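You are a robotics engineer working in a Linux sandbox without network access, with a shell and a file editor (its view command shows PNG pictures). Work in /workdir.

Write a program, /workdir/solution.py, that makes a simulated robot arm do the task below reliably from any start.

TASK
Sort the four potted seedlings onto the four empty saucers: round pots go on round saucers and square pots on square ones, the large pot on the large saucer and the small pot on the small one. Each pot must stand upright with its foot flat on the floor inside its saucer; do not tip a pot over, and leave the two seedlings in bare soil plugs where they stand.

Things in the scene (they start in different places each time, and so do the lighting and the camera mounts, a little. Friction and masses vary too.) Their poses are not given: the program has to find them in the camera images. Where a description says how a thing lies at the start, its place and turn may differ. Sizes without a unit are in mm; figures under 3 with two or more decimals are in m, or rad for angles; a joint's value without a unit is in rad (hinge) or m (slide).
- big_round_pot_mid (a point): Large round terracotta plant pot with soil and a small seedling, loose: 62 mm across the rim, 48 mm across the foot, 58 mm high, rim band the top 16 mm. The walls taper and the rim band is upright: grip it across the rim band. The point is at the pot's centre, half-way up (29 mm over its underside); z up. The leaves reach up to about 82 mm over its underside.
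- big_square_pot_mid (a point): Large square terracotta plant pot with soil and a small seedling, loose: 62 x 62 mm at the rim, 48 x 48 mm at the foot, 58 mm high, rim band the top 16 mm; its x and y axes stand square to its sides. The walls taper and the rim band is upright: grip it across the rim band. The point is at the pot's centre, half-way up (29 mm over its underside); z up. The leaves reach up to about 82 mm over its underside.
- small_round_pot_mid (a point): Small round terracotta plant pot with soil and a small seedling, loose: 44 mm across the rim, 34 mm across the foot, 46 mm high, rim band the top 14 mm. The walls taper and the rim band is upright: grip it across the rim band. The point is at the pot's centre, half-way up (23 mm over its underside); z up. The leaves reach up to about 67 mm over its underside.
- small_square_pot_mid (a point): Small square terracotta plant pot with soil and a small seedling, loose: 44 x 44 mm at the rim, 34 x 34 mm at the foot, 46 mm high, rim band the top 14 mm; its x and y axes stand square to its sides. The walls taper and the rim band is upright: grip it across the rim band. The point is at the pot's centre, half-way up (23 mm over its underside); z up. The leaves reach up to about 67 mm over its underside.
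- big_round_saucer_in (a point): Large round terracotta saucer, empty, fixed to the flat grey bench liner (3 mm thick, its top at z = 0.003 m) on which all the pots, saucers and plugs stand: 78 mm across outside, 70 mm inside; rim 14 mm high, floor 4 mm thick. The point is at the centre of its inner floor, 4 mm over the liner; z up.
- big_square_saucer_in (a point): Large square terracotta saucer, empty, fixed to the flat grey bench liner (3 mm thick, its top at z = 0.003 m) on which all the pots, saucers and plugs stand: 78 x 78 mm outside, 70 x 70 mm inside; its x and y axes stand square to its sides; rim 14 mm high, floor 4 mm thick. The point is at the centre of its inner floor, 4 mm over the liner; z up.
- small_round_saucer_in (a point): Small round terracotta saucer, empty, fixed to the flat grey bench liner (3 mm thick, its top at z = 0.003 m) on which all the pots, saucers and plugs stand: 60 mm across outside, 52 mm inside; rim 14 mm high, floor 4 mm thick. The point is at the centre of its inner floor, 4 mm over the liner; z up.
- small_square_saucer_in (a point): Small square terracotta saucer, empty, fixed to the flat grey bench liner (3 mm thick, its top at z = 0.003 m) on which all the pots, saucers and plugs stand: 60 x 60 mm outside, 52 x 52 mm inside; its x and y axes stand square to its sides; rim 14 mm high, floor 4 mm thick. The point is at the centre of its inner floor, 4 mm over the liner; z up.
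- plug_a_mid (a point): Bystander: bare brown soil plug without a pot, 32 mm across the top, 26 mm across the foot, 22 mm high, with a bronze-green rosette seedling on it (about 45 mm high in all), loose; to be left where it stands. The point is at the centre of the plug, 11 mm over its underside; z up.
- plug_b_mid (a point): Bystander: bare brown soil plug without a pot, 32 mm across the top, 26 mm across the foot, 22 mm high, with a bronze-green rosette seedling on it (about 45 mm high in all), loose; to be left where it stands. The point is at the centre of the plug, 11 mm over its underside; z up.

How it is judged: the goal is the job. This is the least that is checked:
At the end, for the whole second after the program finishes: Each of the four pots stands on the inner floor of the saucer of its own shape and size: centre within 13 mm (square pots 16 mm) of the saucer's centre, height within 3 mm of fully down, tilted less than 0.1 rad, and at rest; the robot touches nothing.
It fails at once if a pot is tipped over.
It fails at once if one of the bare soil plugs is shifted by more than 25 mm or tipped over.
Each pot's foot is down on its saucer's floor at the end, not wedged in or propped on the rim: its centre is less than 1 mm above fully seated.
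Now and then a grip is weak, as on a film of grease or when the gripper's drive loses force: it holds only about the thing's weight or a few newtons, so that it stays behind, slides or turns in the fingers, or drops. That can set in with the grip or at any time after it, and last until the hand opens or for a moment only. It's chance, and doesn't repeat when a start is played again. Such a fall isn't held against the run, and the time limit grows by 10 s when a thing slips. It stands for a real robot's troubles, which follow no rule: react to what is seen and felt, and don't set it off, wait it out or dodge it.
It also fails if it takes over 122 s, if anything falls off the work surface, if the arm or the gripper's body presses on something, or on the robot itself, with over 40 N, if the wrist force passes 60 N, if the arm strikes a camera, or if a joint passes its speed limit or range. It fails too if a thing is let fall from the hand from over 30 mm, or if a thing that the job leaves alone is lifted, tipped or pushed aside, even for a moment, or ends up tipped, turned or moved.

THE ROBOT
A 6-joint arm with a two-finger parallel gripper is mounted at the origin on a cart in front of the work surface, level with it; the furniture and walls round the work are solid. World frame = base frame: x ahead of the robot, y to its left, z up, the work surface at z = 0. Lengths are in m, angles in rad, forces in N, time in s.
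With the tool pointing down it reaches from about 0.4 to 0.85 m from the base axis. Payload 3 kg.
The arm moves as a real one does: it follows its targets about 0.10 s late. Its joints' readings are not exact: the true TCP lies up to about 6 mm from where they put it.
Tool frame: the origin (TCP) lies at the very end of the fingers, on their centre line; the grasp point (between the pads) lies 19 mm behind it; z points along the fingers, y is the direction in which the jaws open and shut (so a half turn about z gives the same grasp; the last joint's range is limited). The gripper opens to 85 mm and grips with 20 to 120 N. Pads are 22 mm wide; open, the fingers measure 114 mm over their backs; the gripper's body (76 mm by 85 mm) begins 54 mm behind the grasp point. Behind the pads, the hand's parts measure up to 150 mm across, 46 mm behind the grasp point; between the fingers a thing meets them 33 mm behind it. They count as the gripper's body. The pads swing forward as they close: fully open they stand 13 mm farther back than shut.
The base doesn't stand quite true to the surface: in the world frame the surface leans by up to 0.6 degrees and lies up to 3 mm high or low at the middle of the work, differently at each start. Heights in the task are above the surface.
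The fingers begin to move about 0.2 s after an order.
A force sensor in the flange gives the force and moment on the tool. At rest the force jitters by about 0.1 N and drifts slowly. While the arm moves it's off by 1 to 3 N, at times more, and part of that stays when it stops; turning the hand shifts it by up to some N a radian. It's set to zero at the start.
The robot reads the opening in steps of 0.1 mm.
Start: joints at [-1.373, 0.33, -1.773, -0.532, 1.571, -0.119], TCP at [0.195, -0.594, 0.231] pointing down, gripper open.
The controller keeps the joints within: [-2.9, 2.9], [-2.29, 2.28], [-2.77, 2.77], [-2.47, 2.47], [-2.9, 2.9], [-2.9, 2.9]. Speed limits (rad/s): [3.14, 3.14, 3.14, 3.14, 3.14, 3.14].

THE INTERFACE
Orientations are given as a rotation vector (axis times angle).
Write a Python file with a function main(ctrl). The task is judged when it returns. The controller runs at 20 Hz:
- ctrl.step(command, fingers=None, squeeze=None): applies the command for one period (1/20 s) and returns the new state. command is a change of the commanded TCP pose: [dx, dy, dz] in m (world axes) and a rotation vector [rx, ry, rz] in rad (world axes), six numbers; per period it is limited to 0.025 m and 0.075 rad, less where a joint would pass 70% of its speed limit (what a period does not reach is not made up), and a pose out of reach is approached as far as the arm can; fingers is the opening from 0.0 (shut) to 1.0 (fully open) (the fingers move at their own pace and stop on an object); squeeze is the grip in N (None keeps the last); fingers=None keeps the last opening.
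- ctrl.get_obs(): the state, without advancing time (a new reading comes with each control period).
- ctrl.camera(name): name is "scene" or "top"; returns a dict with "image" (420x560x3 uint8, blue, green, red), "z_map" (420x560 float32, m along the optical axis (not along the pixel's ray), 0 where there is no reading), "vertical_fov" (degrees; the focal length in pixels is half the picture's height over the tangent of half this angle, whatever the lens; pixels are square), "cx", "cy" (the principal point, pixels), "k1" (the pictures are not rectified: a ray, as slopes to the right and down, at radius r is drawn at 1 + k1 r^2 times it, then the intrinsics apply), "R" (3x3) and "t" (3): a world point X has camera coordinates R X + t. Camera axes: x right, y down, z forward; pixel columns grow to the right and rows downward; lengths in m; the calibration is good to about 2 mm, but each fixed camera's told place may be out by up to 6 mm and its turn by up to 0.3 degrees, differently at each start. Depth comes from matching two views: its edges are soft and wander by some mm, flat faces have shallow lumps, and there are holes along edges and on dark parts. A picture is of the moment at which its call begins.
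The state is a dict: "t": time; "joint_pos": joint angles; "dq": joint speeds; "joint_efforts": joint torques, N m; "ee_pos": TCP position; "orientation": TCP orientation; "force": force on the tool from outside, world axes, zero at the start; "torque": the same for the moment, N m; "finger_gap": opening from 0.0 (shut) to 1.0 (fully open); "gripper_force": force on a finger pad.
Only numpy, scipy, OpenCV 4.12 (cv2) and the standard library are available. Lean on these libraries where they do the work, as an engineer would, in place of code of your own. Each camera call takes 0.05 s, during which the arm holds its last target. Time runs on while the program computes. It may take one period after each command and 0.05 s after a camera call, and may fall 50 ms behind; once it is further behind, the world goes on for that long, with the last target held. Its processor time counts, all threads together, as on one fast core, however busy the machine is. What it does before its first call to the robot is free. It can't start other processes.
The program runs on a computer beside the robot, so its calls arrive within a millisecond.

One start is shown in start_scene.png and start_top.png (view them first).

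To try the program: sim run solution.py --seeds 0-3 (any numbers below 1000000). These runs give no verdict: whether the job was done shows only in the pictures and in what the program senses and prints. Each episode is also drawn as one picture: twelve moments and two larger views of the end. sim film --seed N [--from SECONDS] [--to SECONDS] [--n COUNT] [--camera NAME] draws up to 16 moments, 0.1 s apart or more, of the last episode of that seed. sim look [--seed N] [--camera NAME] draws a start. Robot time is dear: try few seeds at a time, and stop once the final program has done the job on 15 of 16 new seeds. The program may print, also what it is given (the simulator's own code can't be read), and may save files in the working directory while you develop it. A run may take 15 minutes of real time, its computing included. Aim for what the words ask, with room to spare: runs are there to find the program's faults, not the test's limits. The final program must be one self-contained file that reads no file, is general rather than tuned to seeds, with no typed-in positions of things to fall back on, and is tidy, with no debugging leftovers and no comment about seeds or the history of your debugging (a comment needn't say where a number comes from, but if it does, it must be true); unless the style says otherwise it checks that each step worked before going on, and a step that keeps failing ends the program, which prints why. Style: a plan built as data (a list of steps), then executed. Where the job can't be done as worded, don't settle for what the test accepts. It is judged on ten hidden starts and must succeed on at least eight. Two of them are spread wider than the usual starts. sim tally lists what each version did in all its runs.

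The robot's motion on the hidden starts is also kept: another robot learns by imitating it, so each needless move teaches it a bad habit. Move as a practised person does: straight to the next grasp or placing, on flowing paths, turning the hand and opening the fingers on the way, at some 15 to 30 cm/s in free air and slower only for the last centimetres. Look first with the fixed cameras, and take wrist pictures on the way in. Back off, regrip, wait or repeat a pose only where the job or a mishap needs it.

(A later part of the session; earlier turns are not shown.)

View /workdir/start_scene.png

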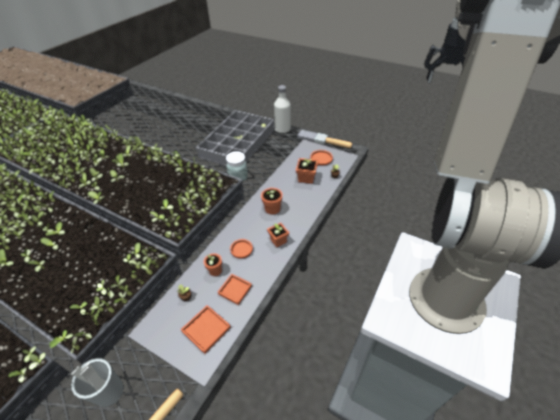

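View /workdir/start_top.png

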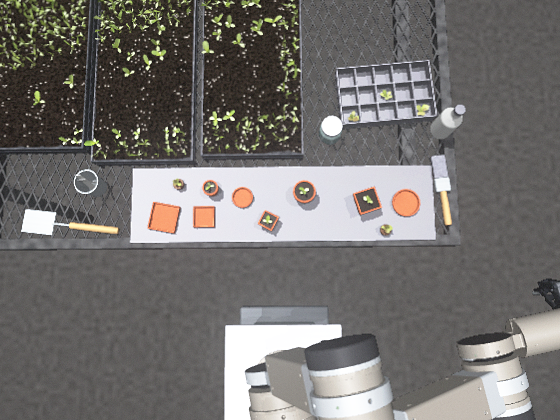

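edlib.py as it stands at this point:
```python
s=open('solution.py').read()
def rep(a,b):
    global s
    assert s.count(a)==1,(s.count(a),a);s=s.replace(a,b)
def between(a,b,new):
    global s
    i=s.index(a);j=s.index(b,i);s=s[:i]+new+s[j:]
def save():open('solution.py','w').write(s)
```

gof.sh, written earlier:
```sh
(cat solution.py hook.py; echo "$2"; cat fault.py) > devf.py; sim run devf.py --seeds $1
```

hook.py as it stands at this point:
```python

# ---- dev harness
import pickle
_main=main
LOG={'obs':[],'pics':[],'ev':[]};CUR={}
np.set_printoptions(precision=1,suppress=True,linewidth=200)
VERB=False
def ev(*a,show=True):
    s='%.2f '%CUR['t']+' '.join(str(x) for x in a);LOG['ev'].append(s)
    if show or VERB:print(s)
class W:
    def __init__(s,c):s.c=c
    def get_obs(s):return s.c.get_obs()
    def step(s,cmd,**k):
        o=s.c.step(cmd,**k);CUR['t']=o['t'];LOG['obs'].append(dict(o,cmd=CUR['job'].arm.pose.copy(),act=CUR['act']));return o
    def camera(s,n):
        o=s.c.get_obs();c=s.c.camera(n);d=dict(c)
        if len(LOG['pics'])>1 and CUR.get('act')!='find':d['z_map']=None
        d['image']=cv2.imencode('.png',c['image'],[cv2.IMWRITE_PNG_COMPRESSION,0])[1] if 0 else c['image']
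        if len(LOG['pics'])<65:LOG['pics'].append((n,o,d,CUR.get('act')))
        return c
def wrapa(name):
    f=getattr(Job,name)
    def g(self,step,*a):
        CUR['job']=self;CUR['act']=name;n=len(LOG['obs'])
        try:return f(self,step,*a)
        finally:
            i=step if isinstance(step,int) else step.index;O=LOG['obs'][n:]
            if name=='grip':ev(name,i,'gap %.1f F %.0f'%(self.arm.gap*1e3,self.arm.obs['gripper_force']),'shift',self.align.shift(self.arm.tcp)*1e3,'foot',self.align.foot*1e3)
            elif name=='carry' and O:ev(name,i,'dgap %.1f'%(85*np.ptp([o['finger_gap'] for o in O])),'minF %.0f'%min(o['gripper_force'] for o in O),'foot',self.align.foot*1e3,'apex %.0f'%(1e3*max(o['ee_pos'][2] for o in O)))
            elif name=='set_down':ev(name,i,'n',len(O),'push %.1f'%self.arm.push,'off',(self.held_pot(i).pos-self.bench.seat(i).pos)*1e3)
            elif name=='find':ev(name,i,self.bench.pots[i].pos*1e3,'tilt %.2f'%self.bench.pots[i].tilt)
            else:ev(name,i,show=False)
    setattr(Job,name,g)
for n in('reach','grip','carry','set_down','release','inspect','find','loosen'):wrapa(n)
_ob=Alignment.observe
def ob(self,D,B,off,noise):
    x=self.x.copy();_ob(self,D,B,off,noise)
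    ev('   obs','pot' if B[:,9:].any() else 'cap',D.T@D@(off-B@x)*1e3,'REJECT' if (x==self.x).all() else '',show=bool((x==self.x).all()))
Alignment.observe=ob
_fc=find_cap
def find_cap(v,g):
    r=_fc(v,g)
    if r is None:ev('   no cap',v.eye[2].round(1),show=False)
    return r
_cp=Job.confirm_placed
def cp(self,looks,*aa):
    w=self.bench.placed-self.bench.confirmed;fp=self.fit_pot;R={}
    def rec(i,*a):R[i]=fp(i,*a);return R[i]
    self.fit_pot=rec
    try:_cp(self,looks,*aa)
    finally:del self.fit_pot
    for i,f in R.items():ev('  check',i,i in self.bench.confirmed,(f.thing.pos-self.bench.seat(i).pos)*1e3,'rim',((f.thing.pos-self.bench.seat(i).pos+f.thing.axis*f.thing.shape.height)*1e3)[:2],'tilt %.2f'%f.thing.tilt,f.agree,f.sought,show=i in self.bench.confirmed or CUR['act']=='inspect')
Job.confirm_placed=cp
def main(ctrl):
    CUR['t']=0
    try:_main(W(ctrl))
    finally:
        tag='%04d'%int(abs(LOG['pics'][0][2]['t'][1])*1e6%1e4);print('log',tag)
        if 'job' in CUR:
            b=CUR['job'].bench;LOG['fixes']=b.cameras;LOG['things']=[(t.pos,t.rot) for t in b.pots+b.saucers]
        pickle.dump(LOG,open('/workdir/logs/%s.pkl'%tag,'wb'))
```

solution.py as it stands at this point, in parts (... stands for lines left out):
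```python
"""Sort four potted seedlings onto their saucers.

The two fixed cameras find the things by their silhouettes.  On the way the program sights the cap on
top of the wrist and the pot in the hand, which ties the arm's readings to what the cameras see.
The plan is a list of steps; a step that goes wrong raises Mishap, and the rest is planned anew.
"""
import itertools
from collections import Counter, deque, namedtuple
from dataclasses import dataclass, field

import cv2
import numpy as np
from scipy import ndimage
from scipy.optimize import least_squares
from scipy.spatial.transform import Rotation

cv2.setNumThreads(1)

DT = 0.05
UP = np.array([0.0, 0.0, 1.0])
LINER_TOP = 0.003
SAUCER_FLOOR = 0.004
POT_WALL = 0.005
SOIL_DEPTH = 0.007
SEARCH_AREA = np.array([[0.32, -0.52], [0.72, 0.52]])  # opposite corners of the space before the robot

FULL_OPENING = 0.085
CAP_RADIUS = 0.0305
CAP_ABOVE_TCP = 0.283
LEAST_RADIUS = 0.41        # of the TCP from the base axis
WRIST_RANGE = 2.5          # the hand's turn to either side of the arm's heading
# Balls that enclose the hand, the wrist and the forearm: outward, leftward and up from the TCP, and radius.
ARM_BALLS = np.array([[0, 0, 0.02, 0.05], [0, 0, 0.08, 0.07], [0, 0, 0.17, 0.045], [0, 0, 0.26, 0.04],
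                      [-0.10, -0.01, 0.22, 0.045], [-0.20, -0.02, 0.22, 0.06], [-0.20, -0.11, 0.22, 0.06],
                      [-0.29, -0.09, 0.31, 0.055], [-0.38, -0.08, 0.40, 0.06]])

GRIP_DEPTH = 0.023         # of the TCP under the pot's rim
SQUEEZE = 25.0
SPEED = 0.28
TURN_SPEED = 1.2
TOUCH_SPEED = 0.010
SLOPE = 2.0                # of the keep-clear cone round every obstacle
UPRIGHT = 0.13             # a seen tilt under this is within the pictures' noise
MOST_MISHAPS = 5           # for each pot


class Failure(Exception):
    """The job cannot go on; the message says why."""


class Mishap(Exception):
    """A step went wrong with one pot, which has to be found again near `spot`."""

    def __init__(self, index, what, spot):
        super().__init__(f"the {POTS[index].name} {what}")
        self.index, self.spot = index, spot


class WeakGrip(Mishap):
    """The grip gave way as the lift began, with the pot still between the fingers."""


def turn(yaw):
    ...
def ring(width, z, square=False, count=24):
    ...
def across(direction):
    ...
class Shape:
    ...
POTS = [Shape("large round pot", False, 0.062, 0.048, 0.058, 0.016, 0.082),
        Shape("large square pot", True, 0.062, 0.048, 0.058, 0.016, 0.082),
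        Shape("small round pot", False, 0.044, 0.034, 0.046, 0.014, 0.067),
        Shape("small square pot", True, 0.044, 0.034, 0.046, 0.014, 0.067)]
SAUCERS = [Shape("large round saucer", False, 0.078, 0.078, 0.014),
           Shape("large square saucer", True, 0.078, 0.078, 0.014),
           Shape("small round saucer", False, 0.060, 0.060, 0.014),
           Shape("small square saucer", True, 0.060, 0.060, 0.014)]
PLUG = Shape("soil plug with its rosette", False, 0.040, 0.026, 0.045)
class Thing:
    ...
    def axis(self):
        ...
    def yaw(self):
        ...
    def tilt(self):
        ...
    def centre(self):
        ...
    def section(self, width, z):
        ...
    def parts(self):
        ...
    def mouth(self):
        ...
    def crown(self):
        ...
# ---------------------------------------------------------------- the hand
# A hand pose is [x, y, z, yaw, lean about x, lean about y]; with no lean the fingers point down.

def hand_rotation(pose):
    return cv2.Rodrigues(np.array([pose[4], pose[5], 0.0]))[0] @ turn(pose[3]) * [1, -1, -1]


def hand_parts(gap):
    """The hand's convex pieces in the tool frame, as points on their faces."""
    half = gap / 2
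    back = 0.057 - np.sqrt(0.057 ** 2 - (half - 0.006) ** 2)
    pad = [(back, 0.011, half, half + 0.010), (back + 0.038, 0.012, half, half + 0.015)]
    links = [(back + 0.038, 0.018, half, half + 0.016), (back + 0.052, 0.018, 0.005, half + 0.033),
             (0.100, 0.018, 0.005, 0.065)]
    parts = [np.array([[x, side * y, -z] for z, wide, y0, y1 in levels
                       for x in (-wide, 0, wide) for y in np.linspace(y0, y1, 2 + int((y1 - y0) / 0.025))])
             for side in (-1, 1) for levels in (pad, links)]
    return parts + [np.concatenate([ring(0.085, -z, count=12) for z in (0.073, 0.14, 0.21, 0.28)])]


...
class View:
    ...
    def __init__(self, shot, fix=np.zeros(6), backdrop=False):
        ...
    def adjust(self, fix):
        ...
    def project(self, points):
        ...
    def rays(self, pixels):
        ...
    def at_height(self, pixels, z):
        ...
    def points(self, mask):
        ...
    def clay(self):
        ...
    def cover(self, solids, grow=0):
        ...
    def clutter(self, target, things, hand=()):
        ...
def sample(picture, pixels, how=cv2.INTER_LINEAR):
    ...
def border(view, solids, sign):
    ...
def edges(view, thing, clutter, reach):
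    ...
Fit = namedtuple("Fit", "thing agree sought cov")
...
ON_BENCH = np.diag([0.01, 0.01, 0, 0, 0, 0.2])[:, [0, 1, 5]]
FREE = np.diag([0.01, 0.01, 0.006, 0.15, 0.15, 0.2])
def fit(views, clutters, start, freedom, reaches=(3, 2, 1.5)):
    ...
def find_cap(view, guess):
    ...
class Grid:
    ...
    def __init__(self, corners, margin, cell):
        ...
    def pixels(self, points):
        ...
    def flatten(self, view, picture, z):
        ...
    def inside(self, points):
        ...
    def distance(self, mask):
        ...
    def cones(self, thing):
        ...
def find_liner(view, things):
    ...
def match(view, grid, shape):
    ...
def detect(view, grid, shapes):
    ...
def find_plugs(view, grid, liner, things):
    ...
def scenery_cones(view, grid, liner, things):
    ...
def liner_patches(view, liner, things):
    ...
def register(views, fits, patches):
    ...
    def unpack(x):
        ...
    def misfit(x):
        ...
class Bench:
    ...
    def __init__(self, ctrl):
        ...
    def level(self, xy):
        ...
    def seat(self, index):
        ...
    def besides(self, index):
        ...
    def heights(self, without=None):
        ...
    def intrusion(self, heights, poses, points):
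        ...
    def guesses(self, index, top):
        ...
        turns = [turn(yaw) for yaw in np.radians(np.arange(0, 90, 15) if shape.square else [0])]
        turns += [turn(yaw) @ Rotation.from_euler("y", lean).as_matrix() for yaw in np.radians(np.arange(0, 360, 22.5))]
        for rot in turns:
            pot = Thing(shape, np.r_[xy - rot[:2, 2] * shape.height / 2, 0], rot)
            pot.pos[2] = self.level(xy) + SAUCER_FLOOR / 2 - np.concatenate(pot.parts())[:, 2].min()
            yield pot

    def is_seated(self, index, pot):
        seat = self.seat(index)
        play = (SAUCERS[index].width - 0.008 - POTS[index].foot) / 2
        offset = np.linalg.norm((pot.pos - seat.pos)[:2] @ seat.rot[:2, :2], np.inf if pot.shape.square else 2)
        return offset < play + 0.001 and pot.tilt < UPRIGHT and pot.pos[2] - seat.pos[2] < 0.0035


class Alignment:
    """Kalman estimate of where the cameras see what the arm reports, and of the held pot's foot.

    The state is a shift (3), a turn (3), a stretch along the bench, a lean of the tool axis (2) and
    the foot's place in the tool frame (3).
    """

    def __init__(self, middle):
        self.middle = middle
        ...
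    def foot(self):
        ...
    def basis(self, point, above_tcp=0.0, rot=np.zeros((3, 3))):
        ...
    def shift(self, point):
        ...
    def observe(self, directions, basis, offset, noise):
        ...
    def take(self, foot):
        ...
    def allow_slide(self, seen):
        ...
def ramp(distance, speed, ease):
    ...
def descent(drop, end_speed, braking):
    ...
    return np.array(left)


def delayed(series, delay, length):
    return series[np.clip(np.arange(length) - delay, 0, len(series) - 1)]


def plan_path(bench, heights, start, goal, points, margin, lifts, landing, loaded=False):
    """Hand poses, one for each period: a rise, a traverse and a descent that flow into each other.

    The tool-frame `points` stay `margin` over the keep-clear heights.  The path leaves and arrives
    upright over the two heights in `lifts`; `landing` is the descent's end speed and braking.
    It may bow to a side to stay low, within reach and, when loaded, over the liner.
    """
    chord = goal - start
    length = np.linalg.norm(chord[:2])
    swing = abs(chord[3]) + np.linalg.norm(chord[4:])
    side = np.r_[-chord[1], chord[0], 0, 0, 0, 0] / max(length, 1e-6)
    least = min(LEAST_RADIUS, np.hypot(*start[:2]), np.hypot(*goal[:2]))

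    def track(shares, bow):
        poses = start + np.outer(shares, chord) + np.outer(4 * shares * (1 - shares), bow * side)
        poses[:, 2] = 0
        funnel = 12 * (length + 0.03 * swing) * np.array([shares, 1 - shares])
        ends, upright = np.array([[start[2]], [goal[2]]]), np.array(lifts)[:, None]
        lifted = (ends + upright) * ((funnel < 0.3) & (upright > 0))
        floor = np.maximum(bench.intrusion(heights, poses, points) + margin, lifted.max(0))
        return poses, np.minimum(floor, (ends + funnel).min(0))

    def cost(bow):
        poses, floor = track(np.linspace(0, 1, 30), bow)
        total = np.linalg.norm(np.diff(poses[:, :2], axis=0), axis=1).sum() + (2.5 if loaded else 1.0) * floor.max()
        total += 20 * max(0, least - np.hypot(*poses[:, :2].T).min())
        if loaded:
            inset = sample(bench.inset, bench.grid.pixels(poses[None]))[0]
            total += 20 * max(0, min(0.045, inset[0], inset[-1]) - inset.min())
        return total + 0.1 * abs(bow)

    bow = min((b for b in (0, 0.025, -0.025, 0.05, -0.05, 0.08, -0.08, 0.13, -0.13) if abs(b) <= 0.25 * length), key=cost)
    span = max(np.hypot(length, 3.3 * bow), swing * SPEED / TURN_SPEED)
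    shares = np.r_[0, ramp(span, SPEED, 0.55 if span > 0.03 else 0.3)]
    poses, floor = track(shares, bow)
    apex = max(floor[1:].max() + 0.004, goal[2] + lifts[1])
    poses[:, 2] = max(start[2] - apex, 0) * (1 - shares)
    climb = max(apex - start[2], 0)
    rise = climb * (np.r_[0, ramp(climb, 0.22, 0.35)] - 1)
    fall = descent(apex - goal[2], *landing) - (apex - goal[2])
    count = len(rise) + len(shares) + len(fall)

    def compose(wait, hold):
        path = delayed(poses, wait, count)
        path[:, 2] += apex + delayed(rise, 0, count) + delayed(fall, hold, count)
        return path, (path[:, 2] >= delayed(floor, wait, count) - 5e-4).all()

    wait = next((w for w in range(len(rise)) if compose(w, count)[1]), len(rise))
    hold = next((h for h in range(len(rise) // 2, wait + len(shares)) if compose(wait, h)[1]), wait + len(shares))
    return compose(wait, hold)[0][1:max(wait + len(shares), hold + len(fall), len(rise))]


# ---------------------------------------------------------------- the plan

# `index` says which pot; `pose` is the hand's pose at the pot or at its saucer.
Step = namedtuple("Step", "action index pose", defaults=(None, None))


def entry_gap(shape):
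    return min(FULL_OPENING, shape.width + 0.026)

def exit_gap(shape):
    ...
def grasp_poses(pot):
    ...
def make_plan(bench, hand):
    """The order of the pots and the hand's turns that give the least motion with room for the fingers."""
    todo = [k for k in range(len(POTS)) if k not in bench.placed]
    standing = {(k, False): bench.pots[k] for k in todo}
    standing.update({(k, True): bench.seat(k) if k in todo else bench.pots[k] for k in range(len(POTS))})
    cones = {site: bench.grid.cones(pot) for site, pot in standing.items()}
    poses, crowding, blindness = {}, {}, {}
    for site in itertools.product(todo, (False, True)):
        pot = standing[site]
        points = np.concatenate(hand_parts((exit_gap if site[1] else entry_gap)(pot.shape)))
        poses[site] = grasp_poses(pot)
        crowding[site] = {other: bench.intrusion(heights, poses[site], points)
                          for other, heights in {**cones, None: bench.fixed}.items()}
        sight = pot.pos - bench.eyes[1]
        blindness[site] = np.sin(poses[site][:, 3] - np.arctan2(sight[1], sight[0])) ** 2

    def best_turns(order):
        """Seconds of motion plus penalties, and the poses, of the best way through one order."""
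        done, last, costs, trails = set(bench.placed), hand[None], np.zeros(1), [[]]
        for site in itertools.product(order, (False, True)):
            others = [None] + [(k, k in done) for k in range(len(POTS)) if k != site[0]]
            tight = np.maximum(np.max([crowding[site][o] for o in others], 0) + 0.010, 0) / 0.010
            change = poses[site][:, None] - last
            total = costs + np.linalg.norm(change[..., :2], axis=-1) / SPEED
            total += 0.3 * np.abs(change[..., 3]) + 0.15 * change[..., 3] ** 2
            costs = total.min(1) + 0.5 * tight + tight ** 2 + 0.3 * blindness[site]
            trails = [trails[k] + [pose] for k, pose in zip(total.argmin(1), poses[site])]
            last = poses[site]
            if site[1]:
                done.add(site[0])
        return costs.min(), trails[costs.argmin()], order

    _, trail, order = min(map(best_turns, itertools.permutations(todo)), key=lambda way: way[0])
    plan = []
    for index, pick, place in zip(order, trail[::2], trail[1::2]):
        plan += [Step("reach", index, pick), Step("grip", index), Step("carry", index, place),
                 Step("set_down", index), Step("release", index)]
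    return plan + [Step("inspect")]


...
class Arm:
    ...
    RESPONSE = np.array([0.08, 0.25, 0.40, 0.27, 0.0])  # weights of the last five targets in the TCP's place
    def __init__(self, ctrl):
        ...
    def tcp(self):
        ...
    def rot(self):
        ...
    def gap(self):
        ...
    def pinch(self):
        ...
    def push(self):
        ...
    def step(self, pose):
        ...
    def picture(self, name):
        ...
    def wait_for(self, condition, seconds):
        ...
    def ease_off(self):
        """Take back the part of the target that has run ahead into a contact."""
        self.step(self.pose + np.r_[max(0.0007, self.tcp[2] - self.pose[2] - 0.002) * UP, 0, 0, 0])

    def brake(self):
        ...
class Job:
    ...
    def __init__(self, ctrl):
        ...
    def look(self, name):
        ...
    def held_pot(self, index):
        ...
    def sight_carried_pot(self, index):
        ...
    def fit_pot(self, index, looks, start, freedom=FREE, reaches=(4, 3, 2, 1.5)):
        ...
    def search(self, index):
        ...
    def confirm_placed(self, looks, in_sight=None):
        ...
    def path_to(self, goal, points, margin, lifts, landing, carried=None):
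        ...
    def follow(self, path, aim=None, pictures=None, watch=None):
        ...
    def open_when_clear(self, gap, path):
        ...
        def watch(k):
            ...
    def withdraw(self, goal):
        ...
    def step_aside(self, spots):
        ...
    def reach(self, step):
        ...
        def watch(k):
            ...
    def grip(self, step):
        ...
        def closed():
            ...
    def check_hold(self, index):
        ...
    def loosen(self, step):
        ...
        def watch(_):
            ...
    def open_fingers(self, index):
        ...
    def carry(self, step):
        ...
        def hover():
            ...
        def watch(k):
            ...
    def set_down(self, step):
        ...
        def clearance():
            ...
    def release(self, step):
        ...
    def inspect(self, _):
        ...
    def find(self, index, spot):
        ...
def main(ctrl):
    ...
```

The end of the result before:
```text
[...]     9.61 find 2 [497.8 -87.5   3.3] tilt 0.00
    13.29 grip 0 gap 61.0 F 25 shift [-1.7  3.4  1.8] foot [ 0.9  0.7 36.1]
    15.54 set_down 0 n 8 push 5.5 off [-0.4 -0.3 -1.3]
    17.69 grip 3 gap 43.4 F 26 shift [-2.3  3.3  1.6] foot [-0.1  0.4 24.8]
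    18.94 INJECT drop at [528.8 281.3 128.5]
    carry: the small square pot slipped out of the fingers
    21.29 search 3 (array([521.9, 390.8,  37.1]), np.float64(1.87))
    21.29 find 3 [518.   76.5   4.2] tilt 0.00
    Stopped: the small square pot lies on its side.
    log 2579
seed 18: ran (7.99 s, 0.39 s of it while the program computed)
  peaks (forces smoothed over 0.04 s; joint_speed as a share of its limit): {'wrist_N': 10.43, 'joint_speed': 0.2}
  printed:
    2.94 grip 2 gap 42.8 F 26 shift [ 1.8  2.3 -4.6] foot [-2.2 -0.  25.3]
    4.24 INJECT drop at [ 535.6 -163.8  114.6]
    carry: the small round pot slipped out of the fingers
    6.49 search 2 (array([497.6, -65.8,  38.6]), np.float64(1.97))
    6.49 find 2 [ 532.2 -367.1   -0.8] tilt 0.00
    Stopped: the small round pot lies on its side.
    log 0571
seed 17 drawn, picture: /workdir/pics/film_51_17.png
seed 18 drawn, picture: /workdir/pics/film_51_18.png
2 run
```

```bash
cd /workdir; python3 - <<'E'
import pickle,numpy as np
O=pickle.load(open('logs/8447.pkl','rb'))['obs']
for o in O:
    if 5.8<o['t']<6.45 or 19.3<o['t']<19.9:print('%.2f'%o['t'],o['act'],(o['cmd'][2]*1e3).round(1),(o['ee_pos']*1e3).round(1),o['force'].round(1),round(o['finger_gap']*85,1))
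E
sed -n '/^class Job/,$p' solution.py
```

```text
5.83 set_down 30.0 [505.1  96.5  32.9] [ 1.5  1.1 -0.3] 42.8
5.88 set_down 29.5 [504.3  96.5  32.1] [0.9 1.2 0. ] 42.8
5.92 set_down 29.0 [503.6  96.5  31.3] [ 0.1  1.5 -0.4] 42.8
5.97 set_down 28.5 [503.2  96.4  30.6] [-0.1  1.6  0.1] 42.8
6.03 set_down 28.0 [503.   96.4  29.9] [0.8 1.1 0. ] 42.8
6.08 set_down 27.5 [503.1  96.3  29.5] [-5.8  0.2 17.9] 42.8
6.12 release 28.2 [503.3  96.3  29.5] [-9.7  0.4 27.6] 42.8
6.17 release 28.2 [503.3  96.3  29.5] [-9.5  0.4 27.3] 42.8
6.22 release 28.2 [503.3  96.3  29.5] [-9.7  0.5 27.1] 42.8
6.28 release 28.2 [503.3  96.3  29.5] [-9.6  0.4 27.6] 42.8
6.33 release 28.2 [503.2  96.3  29.2] [0.  0.9 0.4] 48.7
6.38 reach 28.5 [503.1  96.3  29.1] [0.9 1.1 1.3] 56.0
6.42 reach 30.2 [503.1  96.3  29.1] [1.1 1.1 0.8] 57.9
19.32 set_down 28.9 [ 470.  -329.2   32. ] [1.  1.3 0.1] 43.4
19.38 set_down 28.4 [ 469.5 -328.7   31.1] [ 1.3  2.3 -0.1] 43.4
19.43 set_down 27.9 [ 469.1 -328.4   30.3] [ 0.8  1.8 -0.7] 43.4
19.48 set_down 27.4 [ 469.  -328.3   29.6] [1.1 1.6 0.1] 43.4
19.52 set_down 26.9 [ 468.8 -328.1   28.7] [ 1.5  1.3 -0. ] 43.4
19.57 set_down 26.4 [ 468.9 -328.2   28.5] [-3.4  6.1 19.9] 43.4
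19.62 release 27.1 [ 469.1 -328.3   28.5] [-5.9  8.5 30.2] 43.4
19.68 release 27.1 [ 469.1 -328.3   28.5] [-5.9  8.7 29.5] 43.4
19.73 release 27.1 [ 469.1 -328.3   28.5] [-5.9  8.4 29.4] 43.4
19.77 release 27.1 [ 469.1 -328.3   28.5] [-6.   8.2 29.6] 43.4
19.82 release 27.1 [ 468.9 -328.1   27.9] [-0.   2.2  0.8] 49.3
19.88 inspect 27.5 [ 468.8 -328.1   27.8] [0.8 1.6 1.2] 56.5
class Job:
    """Carries out the steps of a plan, one method for each action."""

    def __init__(self, ctrl):
        self.bench = Bench(ctrl)
        self.arm = Arm(ctrl)
        self.home = self.arm.pose
        self.align = Alignment(self.bench.liner.mean(0))
        self.held_gap = self.held_rot = self.held_depth = self.grip_pose = None

    # -- looking

    def look(self, name):
        """Take a picture and sight the wrist's cap in it; returns the view and the hand as it was then."""
        arm, align = self.arm, self.align
        view = View(arm.picture(name), *self.bench.cameras[name])
        tcp, rot = arm.tcp, arm.rot
        cap = tcp - rot[:, 2] * CAP_ABOVE_TCP
        basis = align.basis(cap, CAP_ABOVE_TCP)
        guess = cap + basis @ align.x
        pixel = find_cap(view, guess) if rot[2, 2] < -0.995 else None
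        if pixel is not None:
            align.observe(across(guess - view.eye), basis, view.at_height(pixel, guess[2]) - cap, 0.001 ** 2 * np.eye(3))
        return view, [part @ rot.T + tcp + align.shift(tcp) for part in hand_parts(arm.gap)]

    def held_pot(self, index):
        tcp, rot = self.arm.tcp, self.arm.rot
        return Thing(POTS[index], tcp + self.align.shift(tcp) + rot @ self.align.foot, rot @ self.held_rot)

    def sight_carried_pot(self, index):
        """See whether the pot has slid or swung in the fingers."""
        view, hand = self.look("scene")
        pot, tcp, rot = self.held_pot(index), self.arm.tcp, self.arm.rot
        clutter = view.clutter(pot, self.bench.besides(index), hand)
        directions = across(pot.pos - view.eye)
        freedom = np.c_[np.r_[0.005 * directions.T, np.zeros((3, 2))], np.r_[0, 0, 0, 0.08 * rot[:, 1]]]
        best = max((fit([view], [clutter], Thing(pot.shape, pot.pos - slide * UP, pot.rot), freedom)
                    for slide in (0, 0.008, 0.016)), key=lambda f: f.agree[0])
        if best.agree[0] >= max(12, 0.5 * best.sought[0]):
            self.align.allow_slide(np.linalg.norm(directions @ (best.thing.pos - pot.pos)))
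            self.align.observe(directions, self.align.basis(tcp, rot=rot), best.thing.pos - tcp,
                               best.cov + 0.001 ** 2 * np.eye(3))

    def fit_pot(self, index, looks, start, freedom=FREE, reaches=(4, 3, 2, 1.5)):
        clutters = [view.clutter(start, self.bench.besides(index), hand) for view, hand in looks]
        return fit([view for view, _ in looks], clutters, start, freedom, reaches)

    def search(self, index):
        """A pot in whatever pose the two cameras see it, or None."""
        looks = [self.look("top"), self.look("scene")]
        guesses = self.bench.guesses(index, looks[0][0])
        seen = max((self.fit_pot(index, looks, guess, reaches=(5, 3, 2, 1.5)) for guess in guesses),
                   key=lambda f: (1.5 * f.agree - 0.5 * f.sought).sum())
        return seen.thing if (seen.agree >= np.maximum([15, 0], 0.5 * seen.sought)).all() else None

    def confirm_placed(self, looks, in_sight=None):
        """Mark the placed pots that are seen seated; the arm is known not to hide the pot `in_sight`."""
        bench = self.bench
        for index in bench.placed - bench.confirmed:
            seen = self.fit_pot(index, looks, bench.pots[index])
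            least = np.maximum([18, 0 if index == in_sight else 12], 0.5 * seen.sought)
            if (seen.agree >= least).all() and bench.is_seated(index, seen.thing):
                bench.confirmed.add(index)

    # -- moving

    def path_to(self, goal, points, margin, lifts, landing, carried=None):
        """A path in the arm's frame to a goal in the cameras' frame."""
        shift = np.r_[self.align.shift(self.arm.pose[:3]), 0, 0, 0]
        heights = self.bench.heights(carried)
        return plan_path(self.bench, heights, self.arm.pose + shift, goal, points, margin, lifts, landing,
                         carried is not None) - shift

    def follow(self, path, aim=None, pictures=None, watch=None):
        """Run along a path, bending its end to `aim()` as the estimates improve.

        `pictures` maps periods to calls that take one picture each; the path goes on meanwhile.
        `watch(period)` is called after each period and ends the run by returning True.
        """
        arm, pictures = self.arm, pictures or {}
        bend, wanted = np.zeros(3), np.zeros(3)
        k = 0
        while k < len(path):
            pose = path[k:k + 2].mean(0) if k in pictures else path[k].copy()
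            if aim and k > len(path) / 3:
                wanted += 0.4 * (aim() - path[-1, :3] - wanted)
                bend += 0.5 * (wanted - bend)
            pose[:3] += bend
            arm.step(pose)
            if watch and watch(k):
                return True
            if k in pictures:
                pictures[k]()
                k += 1
            k += 1
        return False

    def open_when_clear(self, gap, path):
        """A watch that sets the fingers' opening once the hand has risen clear of the pot it is leaving."""
        clear = min(self.arm.pose[2] + GRIP_DEPTH, path[:, 2].max() - 0.001)

        def watch(k):
            if path[k, 2] >= clear:
                self.arm.opening = gap
        return watch

    def withdraw(self, goal):
        arm = self.arm
        points = np.concatenate(hand_parts(max(arm.gap, arm.opening)))
        self.follow(self.path_to(goal, points, 0.012, (np.clip(goal[2] - arm.pose[2], 0, 0.03), 0), (0.04, 6)))
        arm.wait_for(lambda: np.linalg.norm(arm.tcp - arm.pose[:3]) < 0.005, 0.3)

    def step_aside(self, spots):
        """Move the hand a short way, to where both cameras see the first spot and if possible the others."""
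        bench, arm = self.bench, self.arm
        low, high = bench.liner.min(0), bench.liner.max(0)
        xy = np.array(list(itertools.product(np.arange(low[0], high[0], 0.025), np.arange(low[1] - 0.15, high[1], 0.025))))
        heading = np.arctan2(xy[:, 1], xy[:, 0])
        goals = np.zeros((len(xy), 6))
        goals[:, :2], goals[:, 2] = xy, max(arm.pose[2], 0.12)
        goals[:, 3] = np.clip(arm.pose[3], heading - WRIST_RANGE, heading + WRIST_RANGE)
        balls = goals[:, None, :3] + ARM_BALLS[:, :3] @ np.array([turn(h).T for h in heading])
        room = [np.min([np.linalg.norm((balls - spot) @ across(eye - spot).T, axis=2) - ARM_BALLS[:, 3]
                        for eye in bench.eyes], (0, 2)) for spot in spots]
        hidden = np.clip(0.04 - np.array(room), 0, 0.04)
        crowded = bench.intrusion(bench.heights(), goals, np.concatenate(hand_parts(FULL_OPENING))) + 0.02
        unfit = hidden[0] + 0.15 * hidden[1:].sum(0) + crowded.clip(0) + (LEAST_RADIUS - np.hypot(*xy.T)).clip(0)
        self.withdraw(goals[(np.linalg.norm(xy - arm.pose[:2], axis=1) + 50 * unfit).argmin()])

    # -- actions

    def reach(self, step):
        """Bring the open fingers round a pot's rim band."""
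        arm, gap = self.arm, entry_gap(POTS[step.index])
        lift = GRIP_DEPTH + 0.006
        path = self.path_to(step.pose, np.concatenate(hand_parts(max(gap, arm.opening))), 0.012,
                            (lift if arm.pose[2] < 0.06 else 0, lift), (0.03, 6))
        entry = np.nonzero(path[:, 2] > path[-1, 2] + GRIP_DEPTH)[0][-1]
        pictures = {entry - 11: lambda: self.look("scene"), entry - 7: lambda: self.look("top")}
        opener = self.open_when_clear(gap, path)

        def watch(k):
            opener(k)
            return k > entry - 3 and arm.push > 8

        if self.follow(path, lambda: step.pose[:3] - self.align.shift(step.pose[:3]), pictures, watch):
            arm.step(np.r_[arm.tcp + 0.002 * UP, arm.pose[3:]])
            raise Mishap(step.index, "was in the way of the fingers", step.pose[:3])

    def grip(self, step):
        """Close on the pot and see where it sits in the hand."""
        arm, align, bench, index = self.arm, self.align, self.bench, step.index
        pot = bench.pots[index]
        arm.opening = 0.0
        arm.step(arm.pose)
        self.confirm_placed([self.look("top"), self.look("scene")])
        gaps = deque([np.inf], maxlen=2)

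        def closed():
            gaps.append(arm.gap)
            return arm.gap < exit_gap(pot.shape) - 0.004 and abs(gaps[0] - gaps[1]) < 0.0015

        if not arm.wait_for(closed, 2.0) or abs(arm.gap - pot.shape.width + 0.001) > 0.005:
            raise Mishap(index, f"was not gripped (the fingers stopped at {arm.gap * 1000:.0f} mm)", pot.centre)
        view, hand = self.look("scene")
        tcp, rot = arm.tcp, arm.rot
        self.held_gap, self.held_rot = arm.gap, rot.T @ pot.rot
        align.take(self.held_rot[:, 2] * (GRIP_DEPTH - pot.shape.height))
        basis = align.basis(tcp, rot=rot)
        align.observe(np.array([rot[:, 0], rot[:, 2]]), basis, pot.pos - tcp, 0.001 ** 2 * np.eye(3))
        seen = self.fit_pot(index, [(view, hand)], self.held_pot(index), ON_BENCH * [0.5, 0.5, 0.1], (3, 2, 1.5))
        if seen.agree[0] >= max(12, 0.5 * seen.sought[0]):
            align.observe(np.eye(3)[:2], basis, seen.thing.pos - tcp, seen.cov + 0.001 ** 2 * np.eye(3))
        self.held_depth, self.grip_pose = align.foot[2], arm.pose
        bench.pots[index] = self.held_pot(index)

    def check_hold(self, index):
        arm = self.arm
        if arm.gap < self.held_gap - (0.003 if arm.pinch < 1 else 0.010):
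            arm.opening = entry_gap(POTS[index])
            spot = np.r_[arm.tcp[:2], POTS[index].height / 2]
            arm.brake()
            raise Mishap(index, "slipped out of the fingers", spot)

    def loosen(self, step):
        """Go back down from a lift that has just begun, and open the fingers for a fresh grip."""
        arm = self.arm
        lift = arm.pose - self.grip_pose + np.r_[1e-4 * UP, 0, 0, 0]

        def watch(_):
            self.check_hold(step.index)
            return arm.push > 3.5

        if self.follow(self.grip_pose + np.outer(descent(lift[2], TOUCH_SPEED, 3.5) / lift[2], lift), watch=watch):
            arm.ease_off()
        self.open_fingers(step.index)

    def open_fingers(self, index):
        arm = self.arm
        arm.opening = exit_gap(POTS[index])
        if not arm.wait_for(lambda: arm.gap > self.held_gap + 0.004, 2.0):
            raise Failure("the fingers do not open")

    def carry(self, step):
        """Lift the pot and bring it down into its saucer, to just above the floor."""
        arm, align, bench, index = self.arm, self.align, self.bench, step.index
        rot = hand_rotation(step.pose)

        def hover():
            foot = np.r_[align.foot[:2], max(align.foot[2], self.held_depth)]
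            return bench.seat(index).pos + 0.002 * UP - rot @ foot

        pot = Thing(POTS[index], align.foot, self.held_rot)
        points = np.concatenate(hand_parts(self.held_gap) + pot.parts() + [[pot.pos]])
        path = self.path_to(np.r_[hover(), step.pose[3:]], points, 0.016, (0.02, 0.022), (TOUCH_SPEED, 3.5), index)
        entry = np.nonzero(path[:, 2] > path[-1, 2] + 0.012)[0][-1]
        near = np.nonzero(np.linalg.norm(path[:, :3] - path[-1, :3], axis=1) > 0.065)[0]
        moment = min(entry - 9, near[-1] if len(near) else entry)
        pictures = {moment: lambda: self.sight_carried_pot(index), moment + 4: lambda: self.look("top")}

        def watch(k):
            self.check_hold(index)
            if arm.pinch < SQUEEZE / 2 and k < len(path) / 3 and np.linalg.norm((arm.pose - self.grip_pose)[:3]) < 0.02:
                raise WeakGrip(index, "was felt to slip as it was lifted", bench.pots[index].centre)
            return k > entry - 4 and arm.push > 6

        self.follow(path, lambda: hover() - align.shift(hover()), pictures, watch)

    def set_down(self, step):
        """Lower the pot until it is felt to stand."""
        arm, align, index = self.arm, self.align, step.index
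        floor = self.bench.seat(index).pos[2]

        def clearance():
            return self.held_pot(index).pos[2] + (align.foot[2] - self.held_depth) - floor

        for _ in range(round(0.04 / TOUCH_SPEED / DT)):
            if arm.push > 3.5 or clearance() < -0.004:
                break
            arm.step(arm.pose - np.r_[TOUCH_SPEED * DT * UP, 0, 0, 0])
            self.check_hold(index)
        else:
            raise Failure(f"the arm does not bring the {POTS[index].name} down")

    def release(self, step):
        arm, bench, index = self.arm, self.bench, step.index
        pot = self.held_pot(index)
        arm.opening = exit_gap(pot.shape)
        arm.ease_off()
        self.open_fingers(index)
        bench.pots[index] = Thing(pot.shape, np.r_[pot.pos[:2], bench.seat(index).pos[2]], turn(pot.yaw))
        bench.placed.add(index)

    def inspect(self, _):
        """Withdraw, and look at the pots that have not yet been seen seated."""
        bench = self.bench
        while waiting := sorted(bench.placed - bench.confirmed, key=lambda k: np.linalg.norm(bench.pots[k].pos - self.arm.tcp)):
            self.step_aside([bench.pots[k].centre for k in waiting])
            self.confirm_placed([self.look("top"), self.look("scene")], waiting[0])
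            if waiting[0] not in bench.confirmed:
                raise Mishap(waiting[0], "is not seen seated in its saucer", bench.pots[waiting[0]].centre)

    def find(self, index, spot):
        """Look for a pot after a mishap: first where it stood, else from beside the spot."""
        arm, bench = self.arm, self.bench
        last, was_placed = bench.pots[index], index in bench.placed
        bench.placed.discard(index)
        arm.opening = entry_gap(last.shape)
        arm.wait_for(lambda: arm.gap > last.shape.width + 0.004, 1.0)
        if not was_placed and last.tilt < UPRIGHT:
            seen = self.fit_pot(index, [self.look("scene")], last, ON_BENCH)
            if seen.agree[0] >= max(20, 0.75 * seen.sought[0]) and np.linalg.norm(seen.thing.pos - last.pos) < 0.005:
                bench.pots[index] = seen.thing
                return
        self.step_aside([spot])
        pot = self.search(index)
        if pot is None:
            self.withdraw(self.home)
            pot = self.search(index)
        if pot is None:
            raise Failure(f"the {last.shape.name} cannot be found again")
        if pot.tilt > 0.6:
            raise Failure(f"the {pot.shape.name} lies on its side")
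        if bench.is_seated(index, pot):
            bench.placed.add(index)
            bench.confirmed.add(index)
        if pot.tilt < UPRIGHT:
            pot = Thing(pot.shape, pot.centre - UP * pot.shape.height / 2, turn(pot.yaw))
        bench.pots[index] = pot


def main(ctrl):
    try:
        job = Job(ctrl)
        mishaps = Counter()
        plan = make_plan(job.bench, job.arm.pose)
        while plan:
            step = plan.pop(0)
            try:
                getattr(job, step.action)(step)
            except Mishap as mishap:
                print(f"{step.action}: {mishap}")
                mishaps[mishap.index] += 1
                if mishaps[mishap.index] > MOST_MISHAPS:
                    raise Failure(f"{mishap} too often") from mishap
                if isinstance(mishap, WeakGrip):
                    plan[:0] = [Step("loosen", mishap.index), Step("grip", mishap.index), step]
                else:
                    job.find(mishap.index, mishap.spot)
                    plan = make_plan(job.bench, job.arm.pose)
        print("All four pots are seen seated in their saucers.")
    except Failure as failure:
        print(f"Stopped: {failure}.")
```

```bash
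cd /workdir; cat > ed7.py <<'E'
from edlib import *
between("class Mishap","\n\ndef turn",'''class Mishap(Exception):
    """A step went wrong with one pot; `remedy` lists the steps to take next."""

    def __init__(self, index, what, *remedy):
        super().__init__(f"the {POTS[index].name} {what}")
        self.index, self.remedy = index, list(remedy)
''')
rep("a step that goes wrong raises Mishap, and the rest is planned anew.","a step that goes wrong raises Mishap, which brings the steps to mend it.")
rep("SQUEEZE = 25.0","SQUEEZE = 20.0");rep("TOUCH_SPEED = 0.010","TOUCH_SPEED = 0.008")
rep("UPRIGHT = 0.13 ","UPRIGHT = 0.16 ")
rep("SAUCER_FLOOR = 0.004\n","SAUCER_FLOOR = 0.004\nSAUCER_WALL = 0.004\n")
between("    def is_seated","\n\nclass Alignment",'''    def is_seated(self, index, pot):
        """Whether a pot stands upright on its saucer's floor, clear of the rim."""
        seat, saucer = self.seat(index), SAUCERS[index]
        waist = pot.section(pot.shape.foot + 0.0025, saucer.height - SAUCER_FLOOR)
        spread = np.linalg.norm(((waist - seat.pos) @ seat.rot)[:, :2], np.inf if saucer.square else 2, axis=1).max()
        return spread < saucer.width / 2 - SAUCER_WALL - 0.001 and pot.tilt < UPRIGHT and pot.pos[2] - seat.pos[2] < 0.0045
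''')
rep("# `index` says which pot; `pose` is the hand's pose at the pot or at its saucer.","# `index` says which pot; `pose` is the hand's pose at the pot or at its saucer, or the spot to search.")
rep('''        points = np.concatenate(hand_parts((exit_gap if site[1] else entry_gap)(pot.shape)))
''','''        points = hand_parts((exit_gap if site[1] else entry_gap)(pot.shape))
        points = np.concatenate(points + [ring(pot.shape.foot, pot.shape.height - GRIP_DEPTH - 0.025, count=8)])
''')
rep('Step("set_down", index),','Step("set_down", index, place),')
rep('''        self.step(self.pose + np.r_[max(0.0007, self.tcp[2] - self.pose[2] - 0.002) * UP, 0, 0, 0])''',
'''        back = max(0, self.tcp[2] - self.pose[2] - 0.002) + np.clip(self.push, 0, 25) * 0.00007
        self.step(self.pose + raised(back))''')
rep("def hand_parts(gap):",'''def raised(height):
    return np.array([0, 0, height, 0, 0, 0.0])


def hand_parts(gap):''')
rep("def plan_path(",'''def last_index(flags):
    return np.flatnonzero(flags).max(initial=0)


def plan_path(''')
rep("np.nonzero(path[:, 2] > path[-1, 2] + GRIP_DEPTH)[0][-1]","last_index(path[:, 2] > path[-1, 2] + GRIP_DEPTH)")
between("        entry = np.nonzero(path[:, 2] > path[-1, 2] + 0.012)","        pictures = {moment",'''        entry = last_index(path[:, 2] > path[-1, 2] + 0.012)
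        moment = min(entry - 9, last_index(np.linalg.norm(path[:, :3] - path[-1, :3], axis=1) > 0.065))
''')
rep('''"was in the way of the fingers", step.pose[:3])''','''"was in the way of the fingers", Step("find", step.index, step.pose[:3]))''')
rep('''mm)", pot.centre)''','''mm)",
                         Step("find", index, pot.centre))''')
rep('''            spot = np.r_[arm.tcp[:2], POTS[index].height / 2]
''','''            spot = np.r_[arm.tcp[:2] + 2 * arm.velocity[:2], POTS[index].height / 2]
''')
rep('''fingers", spot)''','''fingers", Step("find", index, spot))''')
rep("np.r_[1e-4 * UP, 0, 0, 0]","raised(1e-4)")
rep("np.r_[TOUCH_SPEED * DT * UP, 0, 0, 0]","raised(TOUCH_SPEED * DT)")
between("            if arm.pinch < SQUEEZE / 2","            return k > entry - 4",'''            lifting = k < len(path) / 3 and np.linalg.norm((arm.pose - self.grip_pose)[:3]) < 0.02
            if lifting and arm.pinch < 0.6 * SQUEEZE:
                raise Mishap(index, "was felt to slip as it was lifted", Step("loosen", index), Step("grip", index), step)
''')
rep('''down")

    def release(self, step):
''','''down")
        if self.held_pot(index).pos[2] - floor > 0.006 and not self.rechecked:
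            arm.ease_off()
            raise Mishap(index, "touched something above its saucer's floor",
                         Step("recheck", index), step._replace(action="carry"), step)

    def recheck(self, step):
        """Raise the pot clear of the saucer and see how it hangs."""
        arm = self.arm
        path = arm.pose + np.outer(ramp(0.045, 0.15, 0.35), raised(0.045))
        self.follow(path, watch=lambda _: self.check_hold(step.index))
        self.sight_carried_pot(step.index)
        self.rechecked = True

    def release(self, step):
        """Let go of the standing pot."""
''')
rep("self.held_depth, self.grip_pose = align.foot[2], arm.pose","self.held_depth, self.grip_pose, self.rechecked = align.foot[2], arm.pose, False")
rep("self.grip_pose = None\n","self.grip_pose = None\n        self.rechecked = False\n")
rep('''        heading = np.arctan2(xy[:, 1], xy[:, 0])
''','''        xy = np.r_[xy, [arm.pose[:2]]]
        heading = np.arctan2(xy[:, 1], xy[:, 0])
''')
rep('''        self.withdraw(goals[(np.linalg.norm(xy - arm.pose[:2], axis=1) + 50 * unfit).argmin()])
''','''        goal = goals[(np.linalg.norm(xy - arm.pose[:2], axis=1) + 50 * unfit).argmin()]
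        if np.linalg.norm(goal[:3] - arm.pose[:3]) > 0.01:
            self.withdraw(goal)
''')
rep("xy = np.array(list(itertools.product(np.arange(low[0], high[0], 0.025), np.arange(low[1] - 0.15, high[1], 0.025))))\n        xy = np.r_[xy, [arm.pose[:2]]]",
    "lattice = itertools.product(np.arange(low[0], high[0], 0.025), np.arange(low[1] - 0.15, high[1], 0.025))\n        xy = np.array([*lattice, arm.pose[:2]])")
between("    def search(self","    def confirm_placed",'''    def search(self, index):
        """A pot in whatever pose the two cameras see it, or None; also notes where its neighbours now stand."""
        bench = self.bench
        looks = [self.look("top"), self.look("scene")]
        for other in set(range(len(POTS))) - bench.placed - {index}:
            seen = self.fit_pot(other, looks, bench.pots[other], ON_BENCH)
            if (seen.agree >= np.maximum(20, 0.7 * seen.sought)).all():
                bench.pots[other] = seen.thing
        seen = max((self.fit_pot(index, looks, guess, reaches=(5, 3, 2, 1.5)) for guess in bench.guesses(index, looks[0][0])),
                   key=lambda f: (1.5 * f.agree - 0.5 * f.sought).sum())
        return seen.thing if (seen.agree >= np.maximum([15, 0], 0.5 * seen.sought)).all() else None

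''')
between("        while waiting :=","\n\ndef main",'''        while bench.placed - bench.confirmed:
            waiting = sorted(bench.placed - bench.confirmed, key=lambda k: np.linalg.norm(bench.pots[k].pos - self.arm.tcp))
            index, spots = waiting[0], [bench.pots[k].centre for k in waiting]
            self.step_aside(spots)
            self.confirm_placed([self.look("top"), self.look("scene")], index)
            if index not in bench.confirmed:
                raise Mishap(index, "is not seen seated in its saucer", Step("find", index, spots[0]))

    def find(self, step):
        """Look for a pot after a mishap, and return a new plan from there."""
        arm, bench, index = self.arm, self.bench, step.index
        arm.opening = entry_gap(POTS[index])
        arm.wait_for(lambda: arm.gap > POTS[index].width + 0.004, 1.0)
        pot = self.left_behind(index)
        bench.placed.discard(index)
        if pot is None:
            bench.confirmed -= {k for k in bench.confirmed if np.linalg.norm(bench.pots[k].pos - step.pose) < 0.12}
            self.step_aside([step.pose + [0, aside, 0] for aside in (0, -0.06, 0.06)])
            pot = self.search(index)
        if pot is None:
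            self.withdraw(self.home)
            pot = self.search(index)
        if pot is None:
            raise Failure(f"the {POTS[index].name} cannot be found again")
        if pot.tilt > 0.6:
            raise Failure(f"the {POTS[index].name} lies on its side")
        if bench.is_seated(index, pot):
            bench.placed.add(index)
            bench.confirmed.add(index)
        if pot.tilt < UPRIGHT:
            pot = Thing(pot.shape, pot.centre - UP * pot.shape.height / 2, turn(pot.yaw))
        bench.pots[index] = pot
        return make_plan(bench, arm.pose)
''')
rep('''    def search(self, index):''','''    def left_behind(self, index):
        """The pot, if the scene camera still sees it standing where it was to be lifted from; else None."""
        last = self.bench.pots[index]
        if index in self.bench.placed or last.tilt > UPRIGHT:
            return None
        seen = self.fit_pot(index, [self.look("scene")], last, ON_BENCH)
        there = seen.agree[0] >= max(20, 0.75 * seen.sought[0]) and np.linalg.norm(seen.thing.pos - last.pos) < 0.005
        return seen.thing if there else None

    def search(self, index):''')
rep("                getattr(job, step.action)(step)\n","                plan = getattr(job, step.action)(step) or plan\n")
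between("                if isinstance(mishap","        print(\"All four","                plan = mishap.remedy + plan\n")
rep('"""Carries out the steps of a plan, one method for each action."""','"""Carries out the steps of a plan, one method for each action; an action may return a new plan."""')
save()
h=open('hook.py').read().replace("'find','loosen'","'find','loosen','recheck'");open('hook.py','w').write(h)
E
python3 ed7.py; python3 - <<'E'
import pickle,glob,collections
c=collections.Counter()
for f in glob.glob('/workdir/logs/*.pkl'):
    L=pickle.load(open(f,'rb'));c['pics']+=len(L['pics'])-2
    for e in L['ev']:
        if 'no cap' in e:c[f[-8:-4]+e[-4:]]+=1
        if 'REJECT' in e:c['rej']+=1
print(c)
E
sh gof.sh 15 "RIM={1,3};DROP={}" | grep -v -e " grip [0-9]" | cut -c1-140; sh gof.sh 19,21 "RIM=();DROP={1:.02,3:.995,5:.03}" | grep -v -e " carry [0-9]" -e " grip [0-9]"| cut -c1-140
```

```text
Counter({'pics': 386, '5645 0.7': 10, '4751 0.7': 8, '2641 0.7': 6, '0498 0.7': 6, '0915 0.7': 5, '8144 0.7': 5, '1125 0.7': 3, '0571 0.7': 2, '2579 1.3': 2, '2579 0.7': 2, '8144 1.3': 1, '1022 0.7': 1})
seed 15: ran (27.35 s, 0.3 s of it while the program computed)
  peaks (forces smoothed over 0.04 s; joint_speed as a share of its limit): {'wrist_N': 21.46, 'joint_speed': 0.31}
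  printed:
    3.85 INJECT rim 2
    5.45 carry 2 dgap 0.0 minF 21 foot [ 2.6  0.5 24.8] apex 91
    5.50 set_down 2 n 1 push 20.6 off [-12.4  -0.5  10.1]
    set_down: the small round pot touched something above its saucer's floor
    7.60 carry 2 dgap 0.0 minF 21 foot [ 3.   0.4 24.7] apex 106
    8.10 set_down 2 n 10 push 4.3 off [ 1.8 -0.   1.3]
    10.20 INJECT rim 0
    11.55 carry 0 dgap 0.0 minF 22 foot [ 0.9  0.8 36.7] apex 77
    11.60 set_down 0 n 1 push 22.0 off [-12.7   0.9   9.2]
    set_down: the large round pot touched something above its saucer's floor
    13.70 carry 0 dgap 0.0 minF 22 foot [ 2.5  1.2 36.4] apex 119
    14.35 set_down 0 n 13 push 11.7 off [ 0.5 -0.2  0. ]
    16.70   check 0 True [-2.5  2.2 -0.1] rim [0.2 0.7] tilt 0.05 [55 80] [55 82]
    19.40 carry 1 dgap 0.0 minF 24 foot [-0.9  0.  38.2] apex 84
    19.85 set_down 1 n 9 push 16.3 off [-1.8  0.8 -1.6]
    21.60   check 2 True [-2.5  1.7 -0.3] rim [ 0.5 -0.7] tilt 0.08 [24 38] [24 41]
    24.25 carry 3 dgap 0.0 minF 21 foot [-1.9 -0.9 25.8] apex 129
    24.75 set_down 3 n 10 push 15.5 off [-0.9  0.5 -1.1]
    25.95   check 1 True [-1.7  1.9 -1.7] rim [ 0.2 -0.5] tilt 0.05 [48 50] [48 62]
    25.95   check 3 True [-1.6 -1.1 -1.9] rim [-1.8 -0.1] tilt 0.02 [32 14] [32 18]
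    All four pots are seen seated in their saucers.
    log 8144
seed 15 drawn, picture: /workdir/pics/film_52_15.png
1 run
seed 19: ran (31.37 s, 0.47 s of it while the program computed)
  peaks (forces smoothed over 0.04 s; joint_speed as a share of its limit): {'wrist_N': 41.56, 'joint_speed': 0.42}
  printed:
    5.90 INJECT drop at [446.5 320.2  69.4]
    6.40 set_down 0 n 1 push 12.3 off [ 2.2  0.9 19.4]
    set_down: the large round pot touched something above its saucer's floor
    7.85 set_down 0 n 0 push 32.4 off [-1.6  0.2 12.9]
    10.25 INJECT drop at [537.7 379.3  31.4]
    carry: the small square pot slipped out of the fingers
    12.65 search 3 (array([531.3, 298.8,   5. ]), np.float64(0.02))
    12.65 find 3 [531.1 298.2   4.9] tilt 0.00
    17.07 set_down 3 n 14 push 6.8 off [ 1.   0.  -0.8]
    18.73   check 0 True [-2.9  0.8 -0.4] rim [-2.1  0.3] tilt 0.02 [46 75] [46 75]
    18.73   check 3 True [ 0.4  0.9 -1.1] rim [-0.  -1.5] tilt 0.05 [32 46] [32 50]
    20.32 INJECT drop at [516.4 -45.1  64.3]
    20.73 set_down 2 n 1 push 29.1 off [ 0.6 -0.9  9.1]
    set_down: the small round pot touched something above its saucer's floor
    23.02 set_down 2 n 15 push 8.9 off [ 0.3 -0.4 -1.5]
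    28.68 set_down 1 n 21 push 5.5 off [ 0.8 -0.9 -3.2]
    29.98   check 1 True [-0.1 -1.7 -3. ] rim [ 0.  -2.6] tilt 0.01 [64 45] [64 55]
    29.98   check 2 True [-2.6  1.1 -0.3] rim [-2.2 -1.1] tilt 0.05 [24 27] [24 34]
    All four pots are seen seated in their saucers.
    log 6307
seed 21: ran (33.82 s, 0.62 s of it while the program computed)
  peaks (forces smoothed over 0.04 s; joint_speed as a share of its limit): {'wrist_N': 24.68, 'joint_speed': 0.33}
  printed:
    4.88 INJECT drop at [ 427.2 -344.9   60. ]
    5.38 set_down 2 n 1 push 5.7 off [ 1.3 -2.1  7.2]
    set_down: the small round pot touched something above its saucer's floor
    7.53 set_down 2 n 12 push 3.9 off [ 0.1 -0.4 -0.4]
    9.22   check 2 True [0.7 3.2 1. ] rim [0.9 1.4] tilt 0.04 [24 22] [24 30]
    10.03 INJECT drop at [ 507.4 -297.    47.5]
    carry: the small square pot slipped out of the fingers
    12.47 search 3 (array([ 499.9, -243.1,    7.3]), np.float64(0.04))
    12.47 find 3 [ 499.3 -243.8    7.3] tilt 0.00
    17.87 set_down 3 n 9 push 14.7 off [-0.3 -0.   0.9]
    19.47   check 3 True [-0.4 -0.2 -0.6] rim [-0.8 -2.2] tilt 0.04 [32 43] [32 56]
    22.42 INJECT drop at [ 526.2 -167.    85.8]
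    22.92 set_down 0 n 1 push 19.0 off [ 2.  -1.4  9.7]
    set_down: the large round pot touched something above its saucer's floor
    25.17 set_down 0 n 10 push 3.5 off [ 0.5  0.1 -0.4]
    29.97 set_down 1 n 13 push 7.3 off [ 2.   0.4 -0.1]
    31.37   check 0 False [-4.3  4.9  1.4] rim [-3.1  4. ] tilt 0.03 [39 22] [39 50]
    31.37   check 1 True [-2.1  1.5 -0.8] rim [ 0.8 -0.3] tilt 0.06 [48 74] [48 82]
    32.37   check 0 True [-3.6  6.3  0.8] rim [-3.   3.8] tilt 0.04 [38 44] [38 48]
    All four pots are seen seated in their saucers.
    log 4037
seed 19 drawn, picture: /workdir/pics/film_54_19.png
seed 21 drawn, picture: /workdir/pics/film_54_21.png
2 run
```

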